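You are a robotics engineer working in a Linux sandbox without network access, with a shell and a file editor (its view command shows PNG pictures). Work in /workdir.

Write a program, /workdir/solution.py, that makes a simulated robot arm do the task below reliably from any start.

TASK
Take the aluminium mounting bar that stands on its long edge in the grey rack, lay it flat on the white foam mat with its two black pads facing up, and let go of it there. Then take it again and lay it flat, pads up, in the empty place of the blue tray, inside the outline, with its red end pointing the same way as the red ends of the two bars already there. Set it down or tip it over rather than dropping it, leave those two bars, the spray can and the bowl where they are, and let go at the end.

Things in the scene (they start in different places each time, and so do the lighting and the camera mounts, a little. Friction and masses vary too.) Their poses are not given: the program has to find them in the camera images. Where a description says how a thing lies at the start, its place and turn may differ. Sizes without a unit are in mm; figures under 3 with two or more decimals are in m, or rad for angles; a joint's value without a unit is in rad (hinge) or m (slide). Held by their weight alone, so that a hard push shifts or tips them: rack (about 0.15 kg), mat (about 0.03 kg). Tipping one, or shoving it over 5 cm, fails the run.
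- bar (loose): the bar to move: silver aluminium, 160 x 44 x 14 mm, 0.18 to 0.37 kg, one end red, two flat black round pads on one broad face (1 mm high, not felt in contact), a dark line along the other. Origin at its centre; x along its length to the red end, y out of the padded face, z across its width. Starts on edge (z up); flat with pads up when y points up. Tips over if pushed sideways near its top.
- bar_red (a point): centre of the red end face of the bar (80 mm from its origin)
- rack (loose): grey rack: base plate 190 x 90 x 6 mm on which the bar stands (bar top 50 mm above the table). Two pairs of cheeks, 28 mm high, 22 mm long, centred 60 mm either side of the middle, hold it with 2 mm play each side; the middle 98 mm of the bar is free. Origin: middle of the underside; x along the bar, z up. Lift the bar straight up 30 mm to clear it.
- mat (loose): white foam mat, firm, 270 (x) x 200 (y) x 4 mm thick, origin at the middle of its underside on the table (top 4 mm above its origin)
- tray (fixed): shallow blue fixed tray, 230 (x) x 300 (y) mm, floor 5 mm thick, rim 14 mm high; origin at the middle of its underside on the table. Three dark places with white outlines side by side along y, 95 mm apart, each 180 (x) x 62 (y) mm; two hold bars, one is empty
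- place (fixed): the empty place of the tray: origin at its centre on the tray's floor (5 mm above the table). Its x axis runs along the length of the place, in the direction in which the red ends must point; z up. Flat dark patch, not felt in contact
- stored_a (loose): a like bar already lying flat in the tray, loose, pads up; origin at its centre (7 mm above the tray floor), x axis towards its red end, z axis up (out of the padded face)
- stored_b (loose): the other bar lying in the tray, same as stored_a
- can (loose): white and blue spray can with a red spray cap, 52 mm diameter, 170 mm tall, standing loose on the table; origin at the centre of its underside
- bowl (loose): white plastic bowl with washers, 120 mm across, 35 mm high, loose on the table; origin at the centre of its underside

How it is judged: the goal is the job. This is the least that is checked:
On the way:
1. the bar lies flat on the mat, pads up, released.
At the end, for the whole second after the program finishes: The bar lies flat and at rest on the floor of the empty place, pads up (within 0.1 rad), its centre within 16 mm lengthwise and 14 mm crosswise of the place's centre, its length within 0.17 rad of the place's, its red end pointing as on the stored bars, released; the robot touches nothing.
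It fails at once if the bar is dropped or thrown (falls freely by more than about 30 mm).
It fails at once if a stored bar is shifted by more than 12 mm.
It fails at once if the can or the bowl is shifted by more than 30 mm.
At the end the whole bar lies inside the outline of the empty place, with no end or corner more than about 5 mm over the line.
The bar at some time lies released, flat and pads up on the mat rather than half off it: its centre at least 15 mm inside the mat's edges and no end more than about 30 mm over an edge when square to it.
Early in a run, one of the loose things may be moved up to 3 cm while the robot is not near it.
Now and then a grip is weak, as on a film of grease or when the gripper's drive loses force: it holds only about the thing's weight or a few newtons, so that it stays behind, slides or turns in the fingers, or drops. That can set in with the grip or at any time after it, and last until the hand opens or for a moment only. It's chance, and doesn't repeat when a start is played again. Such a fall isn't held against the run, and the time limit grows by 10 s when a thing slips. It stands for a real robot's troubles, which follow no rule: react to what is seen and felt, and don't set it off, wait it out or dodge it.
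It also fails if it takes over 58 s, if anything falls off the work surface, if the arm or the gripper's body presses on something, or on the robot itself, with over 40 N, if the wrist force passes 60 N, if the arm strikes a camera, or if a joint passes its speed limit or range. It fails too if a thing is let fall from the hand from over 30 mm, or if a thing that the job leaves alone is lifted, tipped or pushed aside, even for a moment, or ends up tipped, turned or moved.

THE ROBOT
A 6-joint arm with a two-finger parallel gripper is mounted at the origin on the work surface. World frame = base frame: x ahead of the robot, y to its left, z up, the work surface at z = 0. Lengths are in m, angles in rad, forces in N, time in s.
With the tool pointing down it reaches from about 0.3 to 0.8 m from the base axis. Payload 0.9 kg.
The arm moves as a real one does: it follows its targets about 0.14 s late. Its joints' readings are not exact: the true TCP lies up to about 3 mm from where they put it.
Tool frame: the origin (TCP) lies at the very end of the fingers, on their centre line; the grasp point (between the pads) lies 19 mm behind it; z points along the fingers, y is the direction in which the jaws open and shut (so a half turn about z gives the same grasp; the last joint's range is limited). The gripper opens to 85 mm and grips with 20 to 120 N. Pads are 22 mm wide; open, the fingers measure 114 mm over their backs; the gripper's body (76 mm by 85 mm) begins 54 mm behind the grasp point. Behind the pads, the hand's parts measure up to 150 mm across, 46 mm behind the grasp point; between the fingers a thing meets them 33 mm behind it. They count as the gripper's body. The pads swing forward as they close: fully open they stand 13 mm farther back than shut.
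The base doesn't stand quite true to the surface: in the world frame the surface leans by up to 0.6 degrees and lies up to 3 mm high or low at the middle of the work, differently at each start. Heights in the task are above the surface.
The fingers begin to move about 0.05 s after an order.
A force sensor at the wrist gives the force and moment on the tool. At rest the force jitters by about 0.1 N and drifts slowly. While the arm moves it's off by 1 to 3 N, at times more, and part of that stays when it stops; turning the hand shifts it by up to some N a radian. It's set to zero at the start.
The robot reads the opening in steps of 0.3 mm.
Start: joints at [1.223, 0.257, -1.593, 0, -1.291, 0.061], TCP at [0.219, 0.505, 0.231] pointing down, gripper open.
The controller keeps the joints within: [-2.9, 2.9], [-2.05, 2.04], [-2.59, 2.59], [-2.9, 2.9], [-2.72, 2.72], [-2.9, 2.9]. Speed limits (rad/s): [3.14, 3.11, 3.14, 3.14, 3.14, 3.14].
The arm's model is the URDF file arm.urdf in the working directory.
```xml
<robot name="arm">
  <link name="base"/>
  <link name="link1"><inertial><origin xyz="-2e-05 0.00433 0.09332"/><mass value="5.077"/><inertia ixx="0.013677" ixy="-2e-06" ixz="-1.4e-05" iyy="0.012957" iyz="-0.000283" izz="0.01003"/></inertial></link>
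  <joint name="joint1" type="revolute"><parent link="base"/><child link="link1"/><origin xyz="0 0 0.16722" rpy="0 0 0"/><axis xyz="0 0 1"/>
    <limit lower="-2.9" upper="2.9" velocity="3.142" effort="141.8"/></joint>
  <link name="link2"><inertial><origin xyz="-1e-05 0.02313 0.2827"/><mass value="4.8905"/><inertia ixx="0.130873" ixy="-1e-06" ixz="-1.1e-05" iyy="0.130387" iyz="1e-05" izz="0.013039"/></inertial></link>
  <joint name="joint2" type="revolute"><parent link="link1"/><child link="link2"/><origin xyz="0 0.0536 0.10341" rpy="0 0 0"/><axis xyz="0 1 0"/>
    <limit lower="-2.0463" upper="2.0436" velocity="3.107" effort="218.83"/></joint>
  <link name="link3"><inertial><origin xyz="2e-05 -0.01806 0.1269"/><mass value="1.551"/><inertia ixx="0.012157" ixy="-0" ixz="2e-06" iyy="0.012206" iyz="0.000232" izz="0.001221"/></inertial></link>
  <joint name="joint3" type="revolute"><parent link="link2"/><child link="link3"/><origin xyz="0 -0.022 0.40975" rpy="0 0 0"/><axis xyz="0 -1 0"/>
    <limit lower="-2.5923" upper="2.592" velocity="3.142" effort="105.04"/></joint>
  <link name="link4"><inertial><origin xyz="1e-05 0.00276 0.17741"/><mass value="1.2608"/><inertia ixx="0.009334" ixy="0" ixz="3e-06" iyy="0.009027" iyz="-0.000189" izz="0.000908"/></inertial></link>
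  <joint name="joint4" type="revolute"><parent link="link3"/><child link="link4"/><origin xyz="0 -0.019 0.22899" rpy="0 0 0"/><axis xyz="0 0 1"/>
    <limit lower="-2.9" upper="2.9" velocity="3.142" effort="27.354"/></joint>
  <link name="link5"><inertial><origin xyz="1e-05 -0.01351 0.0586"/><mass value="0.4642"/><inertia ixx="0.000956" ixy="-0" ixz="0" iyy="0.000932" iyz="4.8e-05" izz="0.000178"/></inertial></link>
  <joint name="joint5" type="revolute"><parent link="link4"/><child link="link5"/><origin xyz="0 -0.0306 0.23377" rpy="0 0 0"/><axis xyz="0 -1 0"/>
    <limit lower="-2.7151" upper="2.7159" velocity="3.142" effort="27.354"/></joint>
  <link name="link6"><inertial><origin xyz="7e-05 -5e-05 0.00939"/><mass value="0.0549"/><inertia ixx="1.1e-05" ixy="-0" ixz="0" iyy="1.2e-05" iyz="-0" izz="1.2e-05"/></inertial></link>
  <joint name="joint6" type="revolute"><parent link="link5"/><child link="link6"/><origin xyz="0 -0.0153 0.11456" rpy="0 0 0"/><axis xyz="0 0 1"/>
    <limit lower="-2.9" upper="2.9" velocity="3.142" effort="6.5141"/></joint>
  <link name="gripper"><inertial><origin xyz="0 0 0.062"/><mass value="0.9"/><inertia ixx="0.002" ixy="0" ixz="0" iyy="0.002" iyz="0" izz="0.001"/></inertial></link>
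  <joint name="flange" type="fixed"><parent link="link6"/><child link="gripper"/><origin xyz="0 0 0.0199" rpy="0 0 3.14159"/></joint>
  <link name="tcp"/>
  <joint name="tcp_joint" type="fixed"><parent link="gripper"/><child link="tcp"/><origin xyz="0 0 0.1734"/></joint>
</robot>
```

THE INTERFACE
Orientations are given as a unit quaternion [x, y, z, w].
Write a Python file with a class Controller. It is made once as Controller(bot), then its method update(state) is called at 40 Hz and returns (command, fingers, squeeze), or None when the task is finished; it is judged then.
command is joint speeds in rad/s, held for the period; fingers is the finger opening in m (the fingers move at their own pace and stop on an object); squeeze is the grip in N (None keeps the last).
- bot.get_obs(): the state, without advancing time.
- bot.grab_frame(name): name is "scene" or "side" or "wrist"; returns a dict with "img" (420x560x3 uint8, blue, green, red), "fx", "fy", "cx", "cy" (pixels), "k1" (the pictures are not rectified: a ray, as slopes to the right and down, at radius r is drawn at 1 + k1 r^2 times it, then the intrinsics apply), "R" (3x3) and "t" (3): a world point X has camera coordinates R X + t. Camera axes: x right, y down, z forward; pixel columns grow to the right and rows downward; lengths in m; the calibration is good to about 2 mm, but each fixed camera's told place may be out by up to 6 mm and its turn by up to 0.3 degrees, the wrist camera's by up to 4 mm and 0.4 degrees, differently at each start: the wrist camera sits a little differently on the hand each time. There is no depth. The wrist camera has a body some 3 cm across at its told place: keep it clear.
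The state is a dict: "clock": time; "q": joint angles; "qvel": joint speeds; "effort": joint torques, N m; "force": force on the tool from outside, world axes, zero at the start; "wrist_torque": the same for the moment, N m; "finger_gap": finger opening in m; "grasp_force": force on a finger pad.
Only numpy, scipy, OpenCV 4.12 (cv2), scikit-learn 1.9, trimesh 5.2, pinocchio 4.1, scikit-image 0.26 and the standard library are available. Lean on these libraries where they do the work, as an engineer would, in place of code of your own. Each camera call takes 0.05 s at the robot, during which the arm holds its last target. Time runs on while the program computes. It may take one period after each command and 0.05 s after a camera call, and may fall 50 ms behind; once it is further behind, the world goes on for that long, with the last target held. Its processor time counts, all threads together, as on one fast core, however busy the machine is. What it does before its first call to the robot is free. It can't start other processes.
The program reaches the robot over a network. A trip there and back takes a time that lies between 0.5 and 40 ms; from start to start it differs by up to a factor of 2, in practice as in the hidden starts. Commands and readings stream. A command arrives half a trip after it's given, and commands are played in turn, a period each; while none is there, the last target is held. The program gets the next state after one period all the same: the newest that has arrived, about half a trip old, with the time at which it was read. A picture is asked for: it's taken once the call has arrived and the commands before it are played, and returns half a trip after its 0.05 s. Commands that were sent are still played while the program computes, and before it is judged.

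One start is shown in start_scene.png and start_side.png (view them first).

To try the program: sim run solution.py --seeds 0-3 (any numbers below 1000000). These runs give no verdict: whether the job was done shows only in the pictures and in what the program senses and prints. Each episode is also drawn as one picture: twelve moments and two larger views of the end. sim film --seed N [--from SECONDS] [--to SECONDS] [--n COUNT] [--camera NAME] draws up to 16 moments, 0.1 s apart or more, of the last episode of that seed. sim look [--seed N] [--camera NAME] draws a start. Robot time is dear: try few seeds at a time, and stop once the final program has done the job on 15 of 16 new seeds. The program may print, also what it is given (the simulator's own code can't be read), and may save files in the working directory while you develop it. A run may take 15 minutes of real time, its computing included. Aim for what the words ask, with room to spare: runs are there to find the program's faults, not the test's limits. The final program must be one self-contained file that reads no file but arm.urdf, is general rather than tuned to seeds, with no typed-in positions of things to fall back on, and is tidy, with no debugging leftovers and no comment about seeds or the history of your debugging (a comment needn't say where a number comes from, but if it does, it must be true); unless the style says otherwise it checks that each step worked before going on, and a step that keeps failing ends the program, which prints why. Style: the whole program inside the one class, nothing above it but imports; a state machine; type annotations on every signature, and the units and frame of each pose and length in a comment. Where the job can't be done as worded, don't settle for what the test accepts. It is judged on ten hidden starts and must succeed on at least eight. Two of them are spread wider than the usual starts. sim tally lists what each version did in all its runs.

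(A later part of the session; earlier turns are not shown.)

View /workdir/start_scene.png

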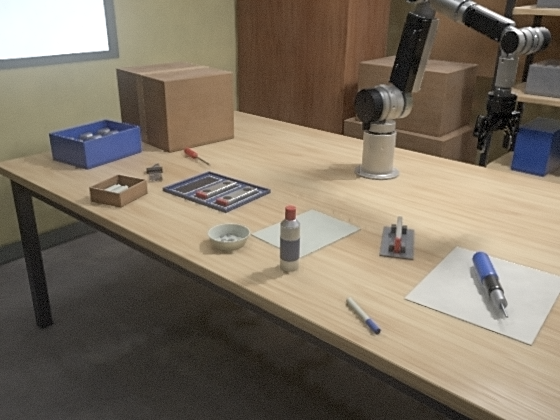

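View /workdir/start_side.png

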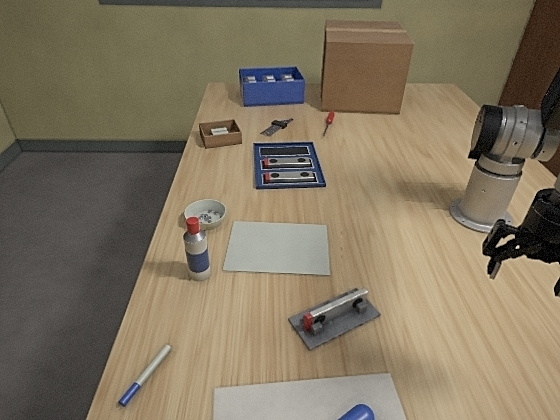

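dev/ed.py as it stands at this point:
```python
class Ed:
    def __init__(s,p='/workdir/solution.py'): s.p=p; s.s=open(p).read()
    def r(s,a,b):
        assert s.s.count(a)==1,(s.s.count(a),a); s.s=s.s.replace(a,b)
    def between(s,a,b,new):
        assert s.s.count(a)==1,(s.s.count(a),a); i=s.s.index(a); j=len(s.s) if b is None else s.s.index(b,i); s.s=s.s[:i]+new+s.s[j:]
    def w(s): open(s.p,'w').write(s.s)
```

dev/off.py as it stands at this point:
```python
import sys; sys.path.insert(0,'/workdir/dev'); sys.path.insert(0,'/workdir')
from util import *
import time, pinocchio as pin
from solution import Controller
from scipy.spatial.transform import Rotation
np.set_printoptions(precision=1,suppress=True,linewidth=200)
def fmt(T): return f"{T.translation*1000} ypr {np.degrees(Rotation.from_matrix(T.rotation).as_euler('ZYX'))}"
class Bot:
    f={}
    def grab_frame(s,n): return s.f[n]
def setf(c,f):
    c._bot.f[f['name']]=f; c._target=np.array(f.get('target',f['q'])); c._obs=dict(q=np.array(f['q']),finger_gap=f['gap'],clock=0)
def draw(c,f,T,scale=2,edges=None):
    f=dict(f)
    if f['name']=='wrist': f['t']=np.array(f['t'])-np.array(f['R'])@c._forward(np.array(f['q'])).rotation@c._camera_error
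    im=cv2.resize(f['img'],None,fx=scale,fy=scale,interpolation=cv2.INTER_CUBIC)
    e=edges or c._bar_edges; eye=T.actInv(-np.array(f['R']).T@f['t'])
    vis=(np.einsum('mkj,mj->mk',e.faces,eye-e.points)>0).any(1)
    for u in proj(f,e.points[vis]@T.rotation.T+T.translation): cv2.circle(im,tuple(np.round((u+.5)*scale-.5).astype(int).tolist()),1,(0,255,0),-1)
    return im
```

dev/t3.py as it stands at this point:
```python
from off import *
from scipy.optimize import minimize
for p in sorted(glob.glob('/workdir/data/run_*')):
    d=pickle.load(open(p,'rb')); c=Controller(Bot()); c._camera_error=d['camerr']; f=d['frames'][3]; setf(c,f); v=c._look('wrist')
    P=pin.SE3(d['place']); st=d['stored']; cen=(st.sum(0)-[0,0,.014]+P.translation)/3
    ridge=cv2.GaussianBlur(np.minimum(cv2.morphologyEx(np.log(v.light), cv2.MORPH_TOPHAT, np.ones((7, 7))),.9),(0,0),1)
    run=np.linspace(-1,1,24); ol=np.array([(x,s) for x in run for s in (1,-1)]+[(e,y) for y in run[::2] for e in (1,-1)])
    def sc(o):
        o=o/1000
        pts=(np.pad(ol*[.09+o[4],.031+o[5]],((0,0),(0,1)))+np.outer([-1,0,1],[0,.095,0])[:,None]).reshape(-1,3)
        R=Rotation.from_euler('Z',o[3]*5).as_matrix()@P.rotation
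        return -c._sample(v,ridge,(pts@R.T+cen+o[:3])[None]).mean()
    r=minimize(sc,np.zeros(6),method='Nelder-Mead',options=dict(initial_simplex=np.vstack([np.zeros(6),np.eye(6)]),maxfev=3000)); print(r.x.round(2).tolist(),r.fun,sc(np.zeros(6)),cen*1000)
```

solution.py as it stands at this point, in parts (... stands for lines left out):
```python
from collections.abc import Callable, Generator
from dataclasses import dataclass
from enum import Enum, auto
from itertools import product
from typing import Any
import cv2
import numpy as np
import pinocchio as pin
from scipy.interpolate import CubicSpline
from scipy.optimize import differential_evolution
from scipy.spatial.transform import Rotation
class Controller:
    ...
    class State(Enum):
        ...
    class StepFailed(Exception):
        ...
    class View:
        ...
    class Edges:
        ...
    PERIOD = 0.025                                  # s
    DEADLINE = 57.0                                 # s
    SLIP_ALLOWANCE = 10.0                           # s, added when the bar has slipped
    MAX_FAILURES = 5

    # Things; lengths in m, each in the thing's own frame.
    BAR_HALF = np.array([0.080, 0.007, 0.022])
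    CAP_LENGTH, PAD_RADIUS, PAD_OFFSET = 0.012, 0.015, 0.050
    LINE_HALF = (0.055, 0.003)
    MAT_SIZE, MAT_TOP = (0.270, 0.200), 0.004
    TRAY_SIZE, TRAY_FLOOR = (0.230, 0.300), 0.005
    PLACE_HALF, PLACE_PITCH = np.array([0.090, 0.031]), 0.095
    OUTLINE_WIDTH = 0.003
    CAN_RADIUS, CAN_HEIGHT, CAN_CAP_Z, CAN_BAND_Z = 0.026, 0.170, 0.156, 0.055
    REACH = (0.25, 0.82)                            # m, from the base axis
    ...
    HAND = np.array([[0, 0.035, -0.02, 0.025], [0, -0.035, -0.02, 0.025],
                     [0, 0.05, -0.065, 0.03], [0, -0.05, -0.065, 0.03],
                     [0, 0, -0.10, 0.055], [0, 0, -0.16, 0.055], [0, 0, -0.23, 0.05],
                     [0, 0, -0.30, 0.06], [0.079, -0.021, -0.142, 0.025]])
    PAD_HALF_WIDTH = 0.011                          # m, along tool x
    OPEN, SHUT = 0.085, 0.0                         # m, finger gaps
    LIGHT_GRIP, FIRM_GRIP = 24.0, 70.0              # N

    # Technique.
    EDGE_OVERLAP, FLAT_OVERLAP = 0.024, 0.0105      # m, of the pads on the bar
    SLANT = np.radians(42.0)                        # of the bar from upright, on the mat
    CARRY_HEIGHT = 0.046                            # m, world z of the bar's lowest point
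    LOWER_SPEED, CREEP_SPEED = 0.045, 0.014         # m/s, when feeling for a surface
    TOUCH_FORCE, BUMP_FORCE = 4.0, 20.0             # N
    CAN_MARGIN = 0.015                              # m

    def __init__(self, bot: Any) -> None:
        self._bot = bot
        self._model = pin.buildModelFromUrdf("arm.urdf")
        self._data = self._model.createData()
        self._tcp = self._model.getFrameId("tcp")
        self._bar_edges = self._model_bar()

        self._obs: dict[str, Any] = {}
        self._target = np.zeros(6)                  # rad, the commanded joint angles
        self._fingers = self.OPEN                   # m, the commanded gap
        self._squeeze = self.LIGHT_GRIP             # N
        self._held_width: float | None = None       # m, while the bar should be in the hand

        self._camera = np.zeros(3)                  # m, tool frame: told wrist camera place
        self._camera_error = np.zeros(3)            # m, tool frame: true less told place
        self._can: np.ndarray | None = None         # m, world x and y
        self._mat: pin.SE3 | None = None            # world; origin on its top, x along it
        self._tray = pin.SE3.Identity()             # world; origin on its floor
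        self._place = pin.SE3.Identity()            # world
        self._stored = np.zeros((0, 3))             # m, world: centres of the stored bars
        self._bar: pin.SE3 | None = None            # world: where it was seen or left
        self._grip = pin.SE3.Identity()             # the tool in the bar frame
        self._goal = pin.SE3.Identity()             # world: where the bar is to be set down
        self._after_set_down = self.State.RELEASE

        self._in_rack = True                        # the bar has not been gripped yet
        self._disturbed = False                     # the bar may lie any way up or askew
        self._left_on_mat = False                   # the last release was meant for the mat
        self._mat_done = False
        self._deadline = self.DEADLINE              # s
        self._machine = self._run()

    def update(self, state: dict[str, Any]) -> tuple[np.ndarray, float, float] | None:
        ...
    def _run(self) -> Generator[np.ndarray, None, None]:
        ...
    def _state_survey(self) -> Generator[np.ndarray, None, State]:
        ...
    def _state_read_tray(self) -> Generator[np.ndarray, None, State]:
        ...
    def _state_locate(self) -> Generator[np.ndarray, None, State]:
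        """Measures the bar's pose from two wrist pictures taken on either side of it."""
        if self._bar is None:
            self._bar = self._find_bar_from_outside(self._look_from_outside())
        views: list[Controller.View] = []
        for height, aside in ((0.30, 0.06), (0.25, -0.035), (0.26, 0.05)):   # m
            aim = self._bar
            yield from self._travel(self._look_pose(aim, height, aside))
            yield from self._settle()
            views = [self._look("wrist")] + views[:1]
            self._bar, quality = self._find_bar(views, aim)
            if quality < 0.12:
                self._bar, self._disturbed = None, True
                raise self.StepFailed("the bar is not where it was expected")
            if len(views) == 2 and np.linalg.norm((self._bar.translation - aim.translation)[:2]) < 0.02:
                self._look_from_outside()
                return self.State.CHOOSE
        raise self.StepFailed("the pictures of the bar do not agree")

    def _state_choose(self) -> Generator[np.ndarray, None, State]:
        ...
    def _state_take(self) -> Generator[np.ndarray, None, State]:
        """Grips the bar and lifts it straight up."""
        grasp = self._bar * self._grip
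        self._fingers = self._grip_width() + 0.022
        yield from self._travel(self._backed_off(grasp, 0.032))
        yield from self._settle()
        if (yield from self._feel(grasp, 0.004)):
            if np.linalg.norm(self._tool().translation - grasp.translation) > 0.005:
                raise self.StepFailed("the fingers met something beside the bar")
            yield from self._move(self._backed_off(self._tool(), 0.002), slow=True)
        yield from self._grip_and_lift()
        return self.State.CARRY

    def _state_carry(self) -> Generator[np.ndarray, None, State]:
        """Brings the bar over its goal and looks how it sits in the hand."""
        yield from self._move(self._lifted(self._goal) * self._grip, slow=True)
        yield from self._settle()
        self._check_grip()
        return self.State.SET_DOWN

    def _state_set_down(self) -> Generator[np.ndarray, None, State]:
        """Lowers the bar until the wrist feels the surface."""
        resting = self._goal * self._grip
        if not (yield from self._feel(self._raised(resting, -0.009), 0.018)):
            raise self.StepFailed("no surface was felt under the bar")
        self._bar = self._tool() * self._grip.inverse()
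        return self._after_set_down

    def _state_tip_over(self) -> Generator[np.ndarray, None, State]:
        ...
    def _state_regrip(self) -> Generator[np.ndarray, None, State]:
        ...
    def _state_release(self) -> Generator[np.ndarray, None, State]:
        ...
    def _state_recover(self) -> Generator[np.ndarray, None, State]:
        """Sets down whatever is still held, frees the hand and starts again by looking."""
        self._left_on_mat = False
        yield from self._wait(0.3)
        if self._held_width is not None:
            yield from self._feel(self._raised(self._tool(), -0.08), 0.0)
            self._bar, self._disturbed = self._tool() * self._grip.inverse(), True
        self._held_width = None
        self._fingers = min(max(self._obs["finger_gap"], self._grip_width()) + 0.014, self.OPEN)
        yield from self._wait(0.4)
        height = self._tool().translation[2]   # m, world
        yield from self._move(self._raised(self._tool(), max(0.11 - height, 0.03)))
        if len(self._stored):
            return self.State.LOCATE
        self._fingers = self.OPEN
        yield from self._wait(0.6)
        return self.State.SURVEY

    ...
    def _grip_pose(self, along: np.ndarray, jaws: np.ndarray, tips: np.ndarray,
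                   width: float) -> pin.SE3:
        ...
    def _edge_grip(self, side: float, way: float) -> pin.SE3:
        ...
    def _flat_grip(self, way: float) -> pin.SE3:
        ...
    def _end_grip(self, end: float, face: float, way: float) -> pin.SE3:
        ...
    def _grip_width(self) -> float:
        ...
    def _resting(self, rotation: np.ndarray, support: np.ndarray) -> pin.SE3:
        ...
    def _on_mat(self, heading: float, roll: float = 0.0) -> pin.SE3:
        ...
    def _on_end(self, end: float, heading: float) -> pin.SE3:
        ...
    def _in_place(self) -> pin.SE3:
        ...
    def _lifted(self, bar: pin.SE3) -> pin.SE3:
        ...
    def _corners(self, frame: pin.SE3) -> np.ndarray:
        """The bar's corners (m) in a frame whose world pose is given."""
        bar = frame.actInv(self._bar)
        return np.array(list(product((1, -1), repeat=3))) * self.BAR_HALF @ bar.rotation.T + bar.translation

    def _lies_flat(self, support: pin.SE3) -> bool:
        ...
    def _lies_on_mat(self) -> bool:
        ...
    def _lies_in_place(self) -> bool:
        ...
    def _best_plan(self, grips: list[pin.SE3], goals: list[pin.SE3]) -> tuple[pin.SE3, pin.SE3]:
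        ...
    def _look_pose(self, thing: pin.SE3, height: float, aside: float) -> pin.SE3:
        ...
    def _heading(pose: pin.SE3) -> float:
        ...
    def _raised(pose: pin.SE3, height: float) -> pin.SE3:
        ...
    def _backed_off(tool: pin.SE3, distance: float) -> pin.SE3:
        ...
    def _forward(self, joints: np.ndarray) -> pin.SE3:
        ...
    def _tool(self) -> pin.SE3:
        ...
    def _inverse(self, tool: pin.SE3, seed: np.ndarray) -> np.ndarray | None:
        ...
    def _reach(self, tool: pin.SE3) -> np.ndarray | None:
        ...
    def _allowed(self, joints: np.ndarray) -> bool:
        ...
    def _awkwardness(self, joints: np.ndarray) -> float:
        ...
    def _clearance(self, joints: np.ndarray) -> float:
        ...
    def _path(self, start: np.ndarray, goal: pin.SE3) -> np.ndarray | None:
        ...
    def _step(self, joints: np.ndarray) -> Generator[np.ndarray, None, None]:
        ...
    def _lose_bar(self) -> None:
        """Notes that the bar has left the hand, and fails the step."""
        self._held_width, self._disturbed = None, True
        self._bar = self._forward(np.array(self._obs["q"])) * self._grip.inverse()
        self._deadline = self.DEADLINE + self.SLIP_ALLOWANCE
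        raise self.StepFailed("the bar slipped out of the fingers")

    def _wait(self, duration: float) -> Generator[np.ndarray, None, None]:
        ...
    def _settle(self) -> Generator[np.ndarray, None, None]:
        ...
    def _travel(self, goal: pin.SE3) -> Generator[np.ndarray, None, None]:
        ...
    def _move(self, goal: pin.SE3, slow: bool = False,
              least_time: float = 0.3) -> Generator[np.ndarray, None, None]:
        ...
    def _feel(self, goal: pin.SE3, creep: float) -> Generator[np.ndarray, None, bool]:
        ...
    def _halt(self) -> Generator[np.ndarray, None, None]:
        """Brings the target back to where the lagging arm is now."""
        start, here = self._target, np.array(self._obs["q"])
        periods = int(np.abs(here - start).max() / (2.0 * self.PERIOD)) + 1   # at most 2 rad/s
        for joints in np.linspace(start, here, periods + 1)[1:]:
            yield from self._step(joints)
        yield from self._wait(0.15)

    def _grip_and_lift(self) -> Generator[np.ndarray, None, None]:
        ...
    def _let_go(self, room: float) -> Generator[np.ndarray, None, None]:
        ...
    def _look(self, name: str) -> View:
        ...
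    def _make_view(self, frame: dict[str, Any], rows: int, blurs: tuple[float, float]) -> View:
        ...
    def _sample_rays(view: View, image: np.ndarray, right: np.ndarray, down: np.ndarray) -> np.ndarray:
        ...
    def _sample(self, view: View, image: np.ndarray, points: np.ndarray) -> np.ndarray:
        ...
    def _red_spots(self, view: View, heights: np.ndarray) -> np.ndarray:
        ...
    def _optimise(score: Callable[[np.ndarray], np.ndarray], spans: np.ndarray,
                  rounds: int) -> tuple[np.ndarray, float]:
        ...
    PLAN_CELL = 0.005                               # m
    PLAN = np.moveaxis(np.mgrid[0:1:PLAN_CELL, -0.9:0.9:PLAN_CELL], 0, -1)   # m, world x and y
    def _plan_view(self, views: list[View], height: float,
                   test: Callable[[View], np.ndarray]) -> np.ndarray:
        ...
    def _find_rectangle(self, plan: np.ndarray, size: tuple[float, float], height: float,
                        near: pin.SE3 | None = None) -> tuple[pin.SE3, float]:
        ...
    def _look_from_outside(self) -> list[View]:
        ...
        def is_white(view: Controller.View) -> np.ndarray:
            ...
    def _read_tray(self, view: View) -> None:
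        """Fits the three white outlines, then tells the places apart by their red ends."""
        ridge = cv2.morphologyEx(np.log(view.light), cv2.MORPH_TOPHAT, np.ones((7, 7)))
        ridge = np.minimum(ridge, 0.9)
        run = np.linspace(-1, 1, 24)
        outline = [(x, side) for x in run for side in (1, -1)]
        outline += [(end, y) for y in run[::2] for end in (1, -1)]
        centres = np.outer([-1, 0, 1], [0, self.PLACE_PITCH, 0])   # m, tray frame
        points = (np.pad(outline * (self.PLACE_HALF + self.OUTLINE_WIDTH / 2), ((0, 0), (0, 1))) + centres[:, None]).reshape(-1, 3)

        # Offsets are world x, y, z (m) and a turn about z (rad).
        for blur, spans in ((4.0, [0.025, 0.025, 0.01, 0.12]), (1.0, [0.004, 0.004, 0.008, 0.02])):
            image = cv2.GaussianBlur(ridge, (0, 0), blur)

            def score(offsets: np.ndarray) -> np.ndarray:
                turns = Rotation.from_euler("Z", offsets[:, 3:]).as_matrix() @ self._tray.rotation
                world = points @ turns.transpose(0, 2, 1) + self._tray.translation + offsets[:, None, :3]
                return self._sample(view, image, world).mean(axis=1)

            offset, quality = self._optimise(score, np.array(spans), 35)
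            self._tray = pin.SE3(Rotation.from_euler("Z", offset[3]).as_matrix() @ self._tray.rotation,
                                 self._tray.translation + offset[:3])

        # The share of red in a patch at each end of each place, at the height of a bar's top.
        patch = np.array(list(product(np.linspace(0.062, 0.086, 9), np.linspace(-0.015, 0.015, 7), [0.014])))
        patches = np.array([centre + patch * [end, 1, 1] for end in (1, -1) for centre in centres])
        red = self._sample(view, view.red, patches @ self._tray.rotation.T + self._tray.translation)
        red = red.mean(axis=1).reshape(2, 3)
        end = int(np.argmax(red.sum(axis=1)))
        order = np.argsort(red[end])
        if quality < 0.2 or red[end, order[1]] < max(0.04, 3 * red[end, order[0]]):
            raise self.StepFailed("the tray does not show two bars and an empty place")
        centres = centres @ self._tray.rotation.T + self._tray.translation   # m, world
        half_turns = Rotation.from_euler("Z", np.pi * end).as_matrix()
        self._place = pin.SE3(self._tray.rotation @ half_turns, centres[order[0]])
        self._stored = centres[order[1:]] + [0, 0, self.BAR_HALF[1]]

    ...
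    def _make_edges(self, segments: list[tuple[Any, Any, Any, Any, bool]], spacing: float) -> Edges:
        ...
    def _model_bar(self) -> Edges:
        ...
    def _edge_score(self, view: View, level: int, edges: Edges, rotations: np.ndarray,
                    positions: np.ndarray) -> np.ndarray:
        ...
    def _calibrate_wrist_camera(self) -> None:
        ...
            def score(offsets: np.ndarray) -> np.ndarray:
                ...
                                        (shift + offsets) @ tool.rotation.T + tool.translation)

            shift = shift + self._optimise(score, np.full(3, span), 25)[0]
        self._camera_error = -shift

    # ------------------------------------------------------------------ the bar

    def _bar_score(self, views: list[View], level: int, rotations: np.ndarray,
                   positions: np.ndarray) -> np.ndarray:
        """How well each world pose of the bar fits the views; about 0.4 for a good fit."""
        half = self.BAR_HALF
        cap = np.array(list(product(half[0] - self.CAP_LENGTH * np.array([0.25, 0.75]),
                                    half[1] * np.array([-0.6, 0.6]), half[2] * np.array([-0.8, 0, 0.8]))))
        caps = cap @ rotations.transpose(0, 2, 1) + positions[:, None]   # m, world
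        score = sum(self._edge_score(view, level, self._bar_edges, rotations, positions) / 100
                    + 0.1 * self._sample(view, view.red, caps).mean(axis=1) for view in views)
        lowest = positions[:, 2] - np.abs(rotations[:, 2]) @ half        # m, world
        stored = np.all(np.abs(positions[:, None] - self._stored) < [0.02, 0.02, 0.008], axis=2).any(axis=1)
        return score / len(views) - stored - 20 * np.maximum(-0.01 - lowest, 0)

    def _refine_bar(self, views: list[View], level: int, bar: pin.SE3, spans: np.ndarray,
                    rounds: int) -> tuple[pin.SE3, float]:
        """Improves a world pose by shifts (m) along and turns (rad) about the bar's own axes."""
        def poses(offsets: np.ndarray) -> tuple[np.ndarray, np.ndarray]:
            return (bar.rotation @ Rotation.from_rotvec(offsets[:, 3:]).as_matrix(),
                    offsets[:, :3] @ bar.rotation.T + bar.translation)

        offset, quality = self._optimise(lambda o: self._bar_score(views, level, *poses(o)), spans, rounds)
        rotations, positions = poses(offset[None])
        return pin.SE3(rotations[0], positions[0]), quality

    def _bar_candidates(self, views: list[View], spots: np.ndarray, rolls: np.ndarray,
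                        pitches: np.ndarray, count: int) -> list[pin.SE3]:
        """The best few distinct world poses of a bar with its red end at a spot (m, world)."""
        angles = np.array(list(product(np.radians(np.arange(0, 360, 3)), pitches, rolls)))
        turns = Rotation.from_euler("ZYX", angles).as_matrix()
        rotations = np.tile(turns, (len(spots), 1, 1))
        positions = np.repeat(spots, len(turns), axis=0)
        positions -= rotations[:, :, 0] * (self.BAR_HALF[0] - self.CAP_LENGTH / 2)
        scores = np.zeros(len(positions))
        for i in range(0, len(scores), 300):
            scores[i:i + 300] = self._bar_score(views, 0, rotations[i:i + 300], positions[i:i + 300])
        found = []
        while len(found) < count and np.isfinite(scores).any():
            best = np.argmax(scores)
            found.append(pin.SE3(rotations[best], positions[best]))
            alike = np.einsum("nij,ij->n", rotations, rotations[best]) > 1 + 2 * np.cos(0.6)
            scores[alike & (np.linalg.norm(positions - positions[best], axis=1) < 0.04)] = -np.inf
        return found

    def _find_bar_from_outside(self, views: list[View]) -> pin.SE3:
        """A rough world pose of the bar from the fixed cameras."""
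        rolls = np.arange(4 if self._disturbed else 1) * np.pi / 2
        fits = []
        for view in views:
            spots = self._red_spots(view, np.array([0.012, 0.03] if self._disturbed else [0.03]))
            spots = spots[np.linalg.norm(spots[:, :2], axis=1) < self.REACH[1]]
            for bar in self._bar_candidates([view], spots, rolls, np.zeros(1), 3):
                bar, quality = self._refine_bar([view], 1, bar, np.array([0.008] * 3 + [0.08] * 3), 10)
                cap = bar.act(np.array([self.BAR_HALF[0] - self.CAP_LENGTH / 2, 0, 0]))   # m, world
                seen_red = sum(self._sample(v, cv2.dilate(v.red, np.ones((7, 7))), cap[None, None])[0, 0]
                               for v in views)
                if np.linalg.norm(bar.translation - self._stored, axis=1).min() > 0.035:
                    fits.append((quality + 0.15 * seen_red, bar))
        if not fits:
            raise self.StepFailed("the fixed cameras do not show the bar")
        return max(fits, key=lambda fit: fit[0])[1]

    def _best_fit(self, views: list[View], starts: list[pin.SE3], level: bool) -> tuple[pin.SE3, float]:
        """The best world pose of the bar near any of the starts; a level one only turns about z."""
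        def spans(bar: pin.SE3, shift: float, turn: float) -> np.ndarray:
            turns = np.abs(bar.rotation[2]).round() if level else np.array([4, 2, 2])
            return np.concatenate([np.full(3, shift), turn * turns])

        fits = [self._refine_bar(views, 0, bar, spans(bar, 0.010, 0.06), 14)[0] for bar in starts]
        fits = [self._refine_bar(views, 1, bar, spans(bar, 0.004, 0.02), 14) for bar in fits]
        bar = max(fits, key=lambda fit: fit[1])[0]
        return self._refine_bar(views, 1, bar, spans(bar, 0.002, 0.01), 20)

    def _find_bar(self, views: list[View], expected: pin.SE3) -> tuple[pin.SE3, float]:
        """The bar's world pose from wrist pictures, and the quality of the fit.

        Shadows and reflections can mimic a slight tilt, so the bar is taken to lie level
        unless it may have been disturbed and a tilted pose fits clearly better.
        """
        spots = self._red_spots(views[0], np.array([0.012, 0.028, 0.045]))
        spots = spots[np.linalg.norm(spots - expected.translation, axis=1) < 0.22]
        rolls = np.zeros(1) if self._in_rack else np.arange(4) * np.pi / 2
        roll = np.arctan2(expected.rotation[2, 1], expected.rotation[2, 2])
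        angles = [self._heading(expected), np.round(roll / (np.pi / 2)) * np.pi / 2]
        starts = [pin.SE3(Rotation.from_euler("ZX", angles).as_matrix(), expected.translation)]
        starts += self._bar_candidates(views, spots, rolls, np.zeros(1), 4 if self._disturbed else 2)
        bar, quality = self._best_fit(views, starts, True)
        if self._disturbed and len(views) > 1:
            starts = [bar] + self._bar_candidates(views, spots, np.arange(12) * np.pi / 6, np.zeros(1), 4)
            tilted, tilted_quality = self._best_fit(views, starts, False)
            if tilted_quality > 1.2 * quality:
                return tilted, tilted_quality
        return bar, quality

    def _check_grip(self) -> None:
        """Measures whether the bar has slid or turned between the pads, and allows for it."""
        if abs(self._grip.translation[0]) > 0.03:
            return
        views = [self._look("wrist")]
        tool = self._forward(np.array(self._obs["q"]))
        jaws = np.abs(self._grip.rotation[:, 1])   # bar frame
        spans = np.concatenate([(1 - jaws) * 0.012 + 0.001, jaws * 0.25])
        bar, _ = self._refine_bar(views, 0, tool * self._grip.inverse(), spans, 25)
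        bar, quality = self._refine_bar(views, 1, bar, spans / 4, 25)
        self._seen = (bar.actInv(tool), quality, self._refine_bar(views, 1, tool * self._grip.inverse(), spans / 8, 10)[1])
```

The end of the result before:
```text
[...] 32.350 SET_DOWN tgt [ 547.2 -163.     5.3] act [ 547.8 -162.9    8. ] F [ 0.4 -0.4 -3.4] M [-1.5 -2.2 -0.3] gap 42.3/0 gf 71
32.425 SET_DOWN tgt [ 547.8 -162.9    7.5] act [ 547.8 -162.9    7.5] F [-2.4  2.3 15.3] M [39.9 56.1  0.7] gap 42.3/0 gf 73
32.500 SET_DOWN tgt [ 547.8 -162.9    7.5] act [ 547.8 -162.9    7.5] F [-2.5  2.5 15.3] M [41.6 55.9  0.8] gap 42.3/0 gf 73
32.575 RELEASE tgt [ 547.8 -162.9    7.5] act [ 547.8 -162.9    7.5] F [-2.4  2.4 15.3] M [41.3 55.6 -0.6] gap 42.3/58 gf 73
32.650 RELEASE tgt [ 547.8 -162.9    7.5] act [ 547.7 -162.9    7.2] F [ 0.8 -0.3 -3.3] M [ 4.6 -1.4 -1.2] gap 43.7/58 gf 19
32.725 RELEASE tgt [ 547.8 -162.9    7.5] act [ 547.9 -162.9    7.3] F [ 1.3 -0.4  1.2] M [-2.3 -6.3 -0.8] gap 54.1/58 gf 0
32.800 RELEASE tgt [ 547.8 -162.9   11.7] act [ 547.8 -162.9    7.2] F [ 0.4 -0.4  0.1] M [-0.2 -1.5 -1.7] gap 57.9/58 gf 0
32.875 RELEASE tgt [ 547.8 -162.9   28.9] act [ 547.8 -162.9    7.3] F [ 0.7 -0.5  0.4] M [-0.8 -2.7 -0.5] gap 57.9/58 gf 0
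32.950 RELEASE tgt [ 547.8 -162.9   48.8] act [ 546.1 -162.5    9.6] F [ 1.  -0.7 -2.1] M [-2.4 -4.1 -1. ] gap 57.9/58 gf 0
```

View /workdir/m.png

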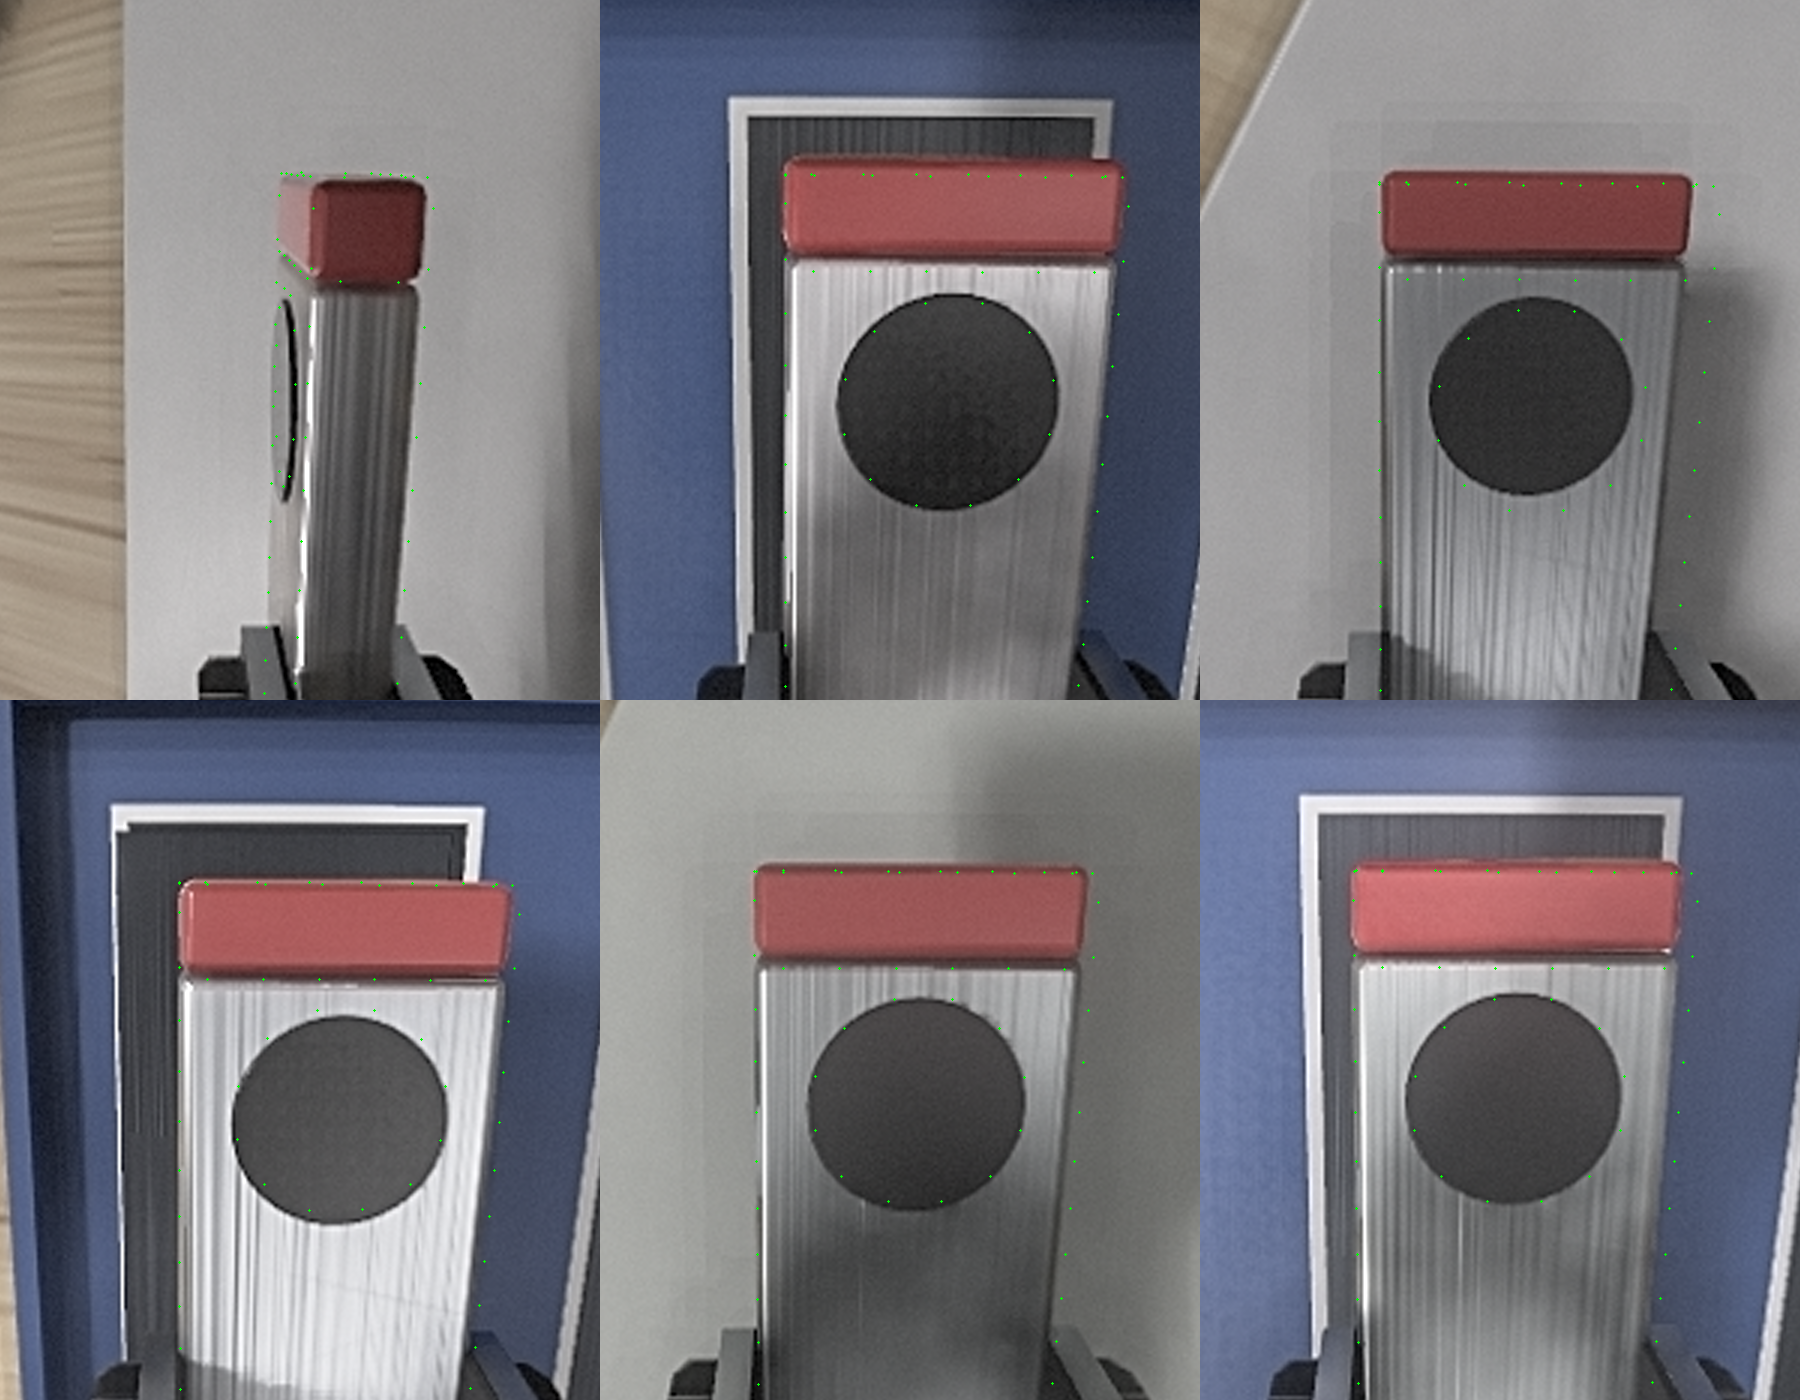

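```bash
cd /workdir; cat > dev/e2.py <<'E'
from ed import *
e=Ed()
e.between("\n    def _check_grip",None,"")
e.r('''        """Brings the bar over its goal and looks how it sits in the hand."""''','''        """Brings the bar over its goal; every step on the way checks that it is still held."""''')
e.r("        self._check_grip()\n","")
e.between('''        """Lowers the bar until the wrist feels''','''            raise self.StepFailed("no surface''','''        """Lowers the bar until the wrist feels the surface.

        The light grip lets a bar that has turned between the pads level itself.
        """
        self._squeeze = self.LIGHT_GRIP
        if not (yield from self._feel(self._raised(self._goal * self._grip, -0.013), 0.018)):
''')
e.r("LOWER_SPEED, CREEP_SPEED = 0.045, 0.014","LOWER_SPEED, CREEP_SPEED = 0.030, 0.014")
e.r("TOUCH_FORCE, BUMP_FORCE = 4.0, 20.0 ","TOUCH_FORCE, BUMP_FORCE = 6.5, 20.0 ")
e.r('''        """Brings the target back to where the lagging arm is now."""
        start, here = self._target, np.array(self._obs["q"])
''','''        """Brings the target back to just short of where the lagging arm is now."""
        start = self._target
        here = start + 1.15 * (self._obs["q"] - start)
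''')
e.r("""        yield from self._travel(self._backed_off(grasp, 0.032))
""","""        overlap = self.FLAT_OVERLAP if self._grip_width() > 0.03 else self.EDGE_OVERLAP
        yield from self._travel(self._backed_off(grasp, overlap + 0.010))
""")
# stored bars
e.r("self._stored = np.zeros((0, 3))             # m, world: centres of the stored bars","self._stored: list[pin.SE3] = []            # world: the two bars already in the tray")
e.r("        if len(self._stored):\n","        if self._stored:\n")
e.r("        self._stored = centres[order[1:]] + [0, 0, self.BAR_HALF[1]]\n","""        flat = self._in_place().rotation
        self._stored = [self._best_fit([view], [self._resting(flat, centre)], True)[0]
                        for centre in centres[order[1:]]]
""")
e.between("        # Offsets are world x, y, z (m) and a turn","        # The share of red",'''        def score(offsets: np.ndarray, image: np.ndarray) -> np.ndarray:
            """Offsets are world x, y, z (m) and a turn about z (rad)."""
            turns = Rotation.from_euler("Z", offsets[:, 3:]).as_matrix() @ self._tray.rotation
            world = points @ turns.transpose(0, 2, 1) + self._tray.translation + offsets[:, None, :3]
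            return self._sample(view, image, world).mean(axis=1)

        coarse, fine = (cv2.GaussianBlur(ridge, (0, 0), blur) for blur in (2.5, 1.0))
        shifts = np.linspace(-0.04, 0.04, 21)
        grid = np.array(list(product(shifts, shifts, [0], np.linspace(-0.15, 0.15, 11))))
        offset = grid[np.argmax(score(grid, coarse))]
        for image, spans in ((coarse, [0.005, 0.005, 0.010, 0.03]), (fine, [0.002, 0.002, 0.004, 0.01])):
            change, quality = self._optimise(lambda o: score(offset + o, image), np.array(spans), 30)
            offset = offset + change
        self._tray = pin.SE3(Rotation.from_euler("Z", offset[3]).as_matrix() @ self._tray.rotation,
                             self._tray.translation + offset[:3])

''')
e.r("if quality < 0.2 or red[end","if quality < 0.3 or red[end")
e.between("    def _bar_score(self","    def _refine_bar",'''    def _hide_other_reds(self, view: View) -> View:
        """Clears the stored bars' red ends and the can's cap from a view's red map."""
        cap_half = np.array([self.CAP_LENGTH / 2, *self.BAR_HALF[1:]])
        boxes = [(pin.SE3(bar.rotation, self._red_end(bar)), cap_half) for bar in self._stored]
        boxes.append((pin.SE3(np.eye(3), np.append(self._can, self.CAN_CAP_Z)), np.full(3, 0.022)))
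        for pose, half in boxes:
            margin = 0.002 + 0.008 * np.linalg.norm(pose.translation - view.position)   # m
            corners = self.SIGNS * (half + margin) @ pose.rotation.T + pose.translation
            rays = (corners - view.position) @ view.rotation.T
            if np.all(np.linalg.norm(rays[:, :2], axis=1) < 1.5 * rays[:, 2]):
                pixels, _ = cv2.projectPoints(rays, np.zeros(3), np.zeros(3), view.matrix,
                                              np.array([view.k1, 0, 0, 0]))
                cv2.fillConvexPoly(view.red, cv2.convexHull(np.int32(pixels.round())), 0)
        return view

    def _red_end(self, bar: pin.SE3) -> np.ndarray:
        """The centre of a bar's red cap; m, world."""
        return bar.act(np.array([self.BAR_HALF[0] - self.CAP_LENGTH / 2, 0, 0]))

    def _red_share(self, view: View, rotations: np.ndarray, positions: np.ndarray) -> np.ndarray:
        """For each world pose of the bar, the share of its cap that is red in the view."""
        cap = self.SIGNS * [0.003, 0.004, 0.014] + self._red_end(pin.SE3.Identity())   # m, bar frame
        points = cap @ rotations.transpose(0, 2, 1) + positions[:, None]
        return self._sample(view, view.red, points).mean(axis=1)

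    def _bar_score(self, views: list[View], level: int, rotations: np.ndarray,
                   positions: np.ndarray) -> np.ndarray:
        """How well each world pose of the bar fits the views; about 0.4 for a good fit."""
        score = sum(self._edge_score(view, level, self._bar_edges, rotations, positions) / 100
                    + 0.1 * self._red_share(view, rotations, positions) for view in views)
        lowest = positions[:, 2] - np.abs(rotations[:, 2]) @ self.BAR_HALF   # m, world
        return score / len(views) - 20 * np.maximum(-0.008 - lowest, 0)

''')
e.r("np.array(list(product((1, -1), repeat=3))) * self.BAR_HALF @","self.SIGNS * self.BAR_HALF @")
e.r("    CAP_LENGTH, PAD","    SIGNS = np.array(list(product((1, -1), repeat=3)))   # of a box's corners\n    CAP_LENGTH, PAD")
e.between("    def _find_bar_from_outside","    def _best_fit",'''    def _find_bar_from_outside(self) -> pin.SE3:
        """A rough world pose of the bar from the fixed cameras, other than the last false lead."""
        views = [self._hide_other_reds(view) for view in self._look_from_outside()]
        reds = [cv2.dilate(view.red, np.ones((7, 7))) for view in views]
        rolls = np.arange(1 if self._in_rack else 4) * np.pi / 2
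        fits = []
        for view in views:
            spots = self._red_spots(view, np.array([0.03] if self._in_rack else [0.012, 0.03]))
            for bar in self._bar_candidates([view], spots, rolls, 3):
                bar, quality = self._refine_bar([view], 1, bar, self._spans(bar, 0.008, 0.06, True), 10)
                cap = self._red_end(bar)
                quality += 0.15 * sum(self._sample(v, red, cap[None, None]).item() for v, red in zip(views, reds))
                if np.linalg.norm(bar.translation[:2]) < self.REACH[1]:
                    fits.append((quality - (np.linalg.norm(cap - self._false_lead) < 0.04), bar))
        if not fits:
            raise self.StepFailed("the fixed cameras do not show the bar")
        return max(fits, key=lambda fit: fit[0])[1]

    @staticmethod
    def _spans(bar: pin.SE3, shift: float, turn: float, level: bool) -> np.ndarray:
        """Search ranges (m, rad) in the bar frame; a level bar only turns about world z."""
        turns = np.abs(bar.rotation[2]).round() if level else np.array([4, 2, 2])
        return np.concatenate([np.full(3, shift), turn * turns])

''')
e.between("    def _best_fit","    def _find_bar(self",'''    def _best_fit(self, views: list[View], starts: list[pin.SE3], level: bool) -> tuple[pin.SE3, float]:
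        """The best world pose, near any of the starts, of a bar that is not a stored one."""
        fits = []
        for bar in starts:
            bar, _ = self._refine_bar(views, 0, bar, self._spans(bar, 0.010, 0.06, level), 14)
            bar, quality = self._refine_bar(views, 1, bar, self._spans(bar, 0.004, 0.02, level), 14)
            if self._shows_own_red_end(views, bar):
                fits.append((quality, bar))
        if not fits:
            return starts[0], 0.0
        bar = max(fits, key=lambda fit: fit[0])[1]
        return self._refine_bar(views, 1, bar, self._spans(bar, 0.002, 0.01, level), 20)

    def _shows_own_red_end(self, views: list[View], bar: pin.SE3) -> bool:
        """Whether a world pose of the bar has red on its cap and is apart from the stored bars."""
        red = max(self._red_share(view, bar.rotation[None], bar.translation[None])[0] for view in views)
        return red > 0.4 and not any(np.all(np.abs(stored.actInv(bar.translation)) < [0.06, 0.009, 0.03])
                                     for stored in self._stored)

''')
e.r("""rolls: np.ndarray,
                        pitches: np.ndarray, count: int)""","""rolls: np.ndarray,
                        count: int)""")
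e.r("np.radians(np.arange(0, 360, 3)), pitches, rolls)))","np.radians(np.arange(0, 360, 3)), rolls)))")
e.r('turns = Rotation.from_euler("ZYX", angles)','turns = Rotation.from_euler("ZX", angles)')
e.r("rolls, np.zeros(1), 4 if","rolls, 4 if"); e.r("np.pi / 6, np.zeros(1), 4)","np.pi / 6, 4)")
e.r("self._bar = self._find_bar_from_outside(self._look_from_outside())","self._bar = self._find_bar_from_outside()")
e.r("""            views = [self._look("wrist")] + views[:1]""","""            views = [self._hide_other_reds(self._look("wrist"))] + views[:1]""")
e.r("""            if quality < 0.12:
                self._bar, self._disturbed = None, True
""","""            if quality < 0.15:
                self._bar, self._false_lead = None, self._red_end(aim)
                self._disturbed = not self._in_rack
""")
e.r("        self._grip = pin.SE3.Identity()  ","        self._false_lead = np.full(3, np.inf)       # m, world: where it was sought in vain\n        self._grip = pin.SE3.Identity()  ")
e.r("""        self._bar = self._forward(np.array(self._obs["q"])) * self._grip.inverse()
""","""        bar = self._forward(np.array(self._obs["q"])) * self._grip.inverse()
        self._bar = self._resting(bar.rotation, bar.translation * [1, 1, 0])
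""")
e.w()
E
python dev/e2.py; cat > dev/t5.py <<'E'
from off import *
for p in sorted(glob.glob('/workdir/data/run_*')):
    d=pickle.load(open(p,'rb')); c=Controller(Bot()); fr=d['frames']
    for f in (fr[1],fr[2],fr[0]): setf(c,f)
    g=c._state_survey(); c._obs['qvel']=np.zeros(6)
    for _ in g: pass
    setf(c,fr[3]); t=time.time(); c._read_tray(c._look('wrist')); print(p,'tray %.2f'%(time.time()-t),fmt(c._place),[ (c._place.actInv(s).translation*1000) for s in c._stored])
    k=[i for i,f in enumerate(fr) if f['state']=='LOCATE'][0]
    for f in fr[k:k+2]: setf(c,f)
    o=c._refine_bar
    def rb(*a):
        r=o(*a); print('     ',fmt(r[0]),round(r[1],2)); return r
    c._refine_bar=rb
    t=time.time(); b=c._find_bar_from_outside(); print('  out %.2f'%(time.time()-t),fmt(b))
E
OMP_NUM_THREADS=1 python dev/t5.py
```

```text
/workdir/data/run_1799215261_5994.pkl tray 0.44 [ 475.8 -334.2    6.9] ypr [-0.9  0.   0. ] [array([  0.7, -97.6,   2.7]), array([ 2.4, 99.3,  3. ])]
      [525.2 309.3  22.8] ypr [85.9  0.   0. ] 0.28
      [ 386.6 -574.5   32.1] ypr [-106.7    0.     0. ] 0.22
      [ 373.  -720.7   37.6] ypr [94.6  0.   0. ] 0.16
      [536.8 319.2  25.3] ypr [84.9  0.   0. ] 0.36
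      [592.5 336.1  26. ] ypr [130.5   0.    0. ] 0.2
      [ 435.  -552.8   27.5] ypr [-106.5    0.     0. ] 0.16
  out 0.24 [536.8 319.2  25.3] ypr [84.9  0.   0. ]
/workdir/data/run_1799215262_5993.pkl tray 0.42 [ 547.1 -163.     7.3] ypr [-10.5   0.    0. ] [array([ -5.3, -99.5,  -0.6]), array([-0.4, 95.1,  4.7])]
      [469.4 349.4  33.9] ypr [26.  0.  0.] 0.38
      [ 388.1 -690.1   32.9] ypr [99.8  0.   0. ] 0.16
      [ 305.6 -626.    28.1] ypr [-1.9  0.   0. ] 0.18
      [439.6 331.9  25.8] ypr [25.9  0.   0. ] 0.17
      [ 307.9 -622.7   31.2] ypr [-8.6  0.   0. ] 0.11
      [ 452.  -647.1   28.3] ypr [176.4   0.    0. ] 0.08
  out 0.23 [469.4 349.4  33.9] ypr [26.  0.  0.]
/workdir/data/run_1799215393_10980.pkl tray 0.33 [ 547.  -163.1    7.3] ypr [-10.4   0.    0. ] [array([  -5.6, -100. ,   -1.5]), array([-0.3, 95.3,  4.5])]
      [466.6 339.4  23. ] ypr [25.9  0.   0. ] 0.39
      [ 426.  -668.2   27.9] ypr [140.9   0.    0. ] 0.22
      [ 395.  -693.5   22.7] ypr [104.2   0.    0. ] 0.17
      [438.4 331.3  24.4] ypr [26.  0.  0.] 0.17
      [ 309.4 -620.6   31.9] ypr [-8.6  0.   0. ] 0.11
      [ 393.7 -577.3   24. ] ypr [-110.    0.    0.] 0.1
  out 0.20 [466.6 339.4  23. ] ypr [25.9  0.   0. ]
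/workdir/data/run_1799215393_10982.pkl tray 0.22 [ 467.4 -238.9    2. ] ypr [5. 0. 0.] [array([  -2.8, -190.9,    2.8]), array([ -1.3, -95.1,   4.6])]
      [541.7 288.9  28.4] ypr [28.7  0.   0. ] 0.39
      [ 407.4 -542.6   32.1] ypr [-111.3    0.     0. ] 0.24
      [ 394.1 -685.1   22.6] ypr [94.3  0.   0. ] 0.18
      [539.6 293.6  25.2] ypr [28.5  0.   0. ] 0.21
      [ 455.5 -527.7   32.6] ypr [-104.6    0.     0. ] 0.13
      [ 359.7 -568.6   31.8] ypr [-11.6   0.    0. ] 0.13
  out 0.15 [541.7 288.9  28.4] ypr [28.7  0.   0. ]
/workdir/data/run_1799215397_10981.pkl tray 0.20 [ 475.8 -334.2    6.7] ypr [-0.9  0.   0. ] [array([  0.5, -97.5,   2.8]), array([ 2.3, 99.3,  3. ])]
      [525.6 309.9  24. ] ypr [85.6  0.   0. ] 0.28
      [ 386.3 -575.    31.3] ypr [-106.7    0.     0. ] 0.21
      [ 379.7 -723.8   31.7] ypr [99.2  0.   0. ] 0.15
      [537.2 319.7  25.7] ypr [84.4  0.   0. ] 0.37
      [593.1 336.3  26. ] ypr [130.2   0.    0. ] 0.2
      [ 438.8 -546.9   29.3] ypr [-107.    0.    0.] 0.15
  out 0.14 [537.2 319.7  25.7] ypr [84.4  0.   0. ]
```

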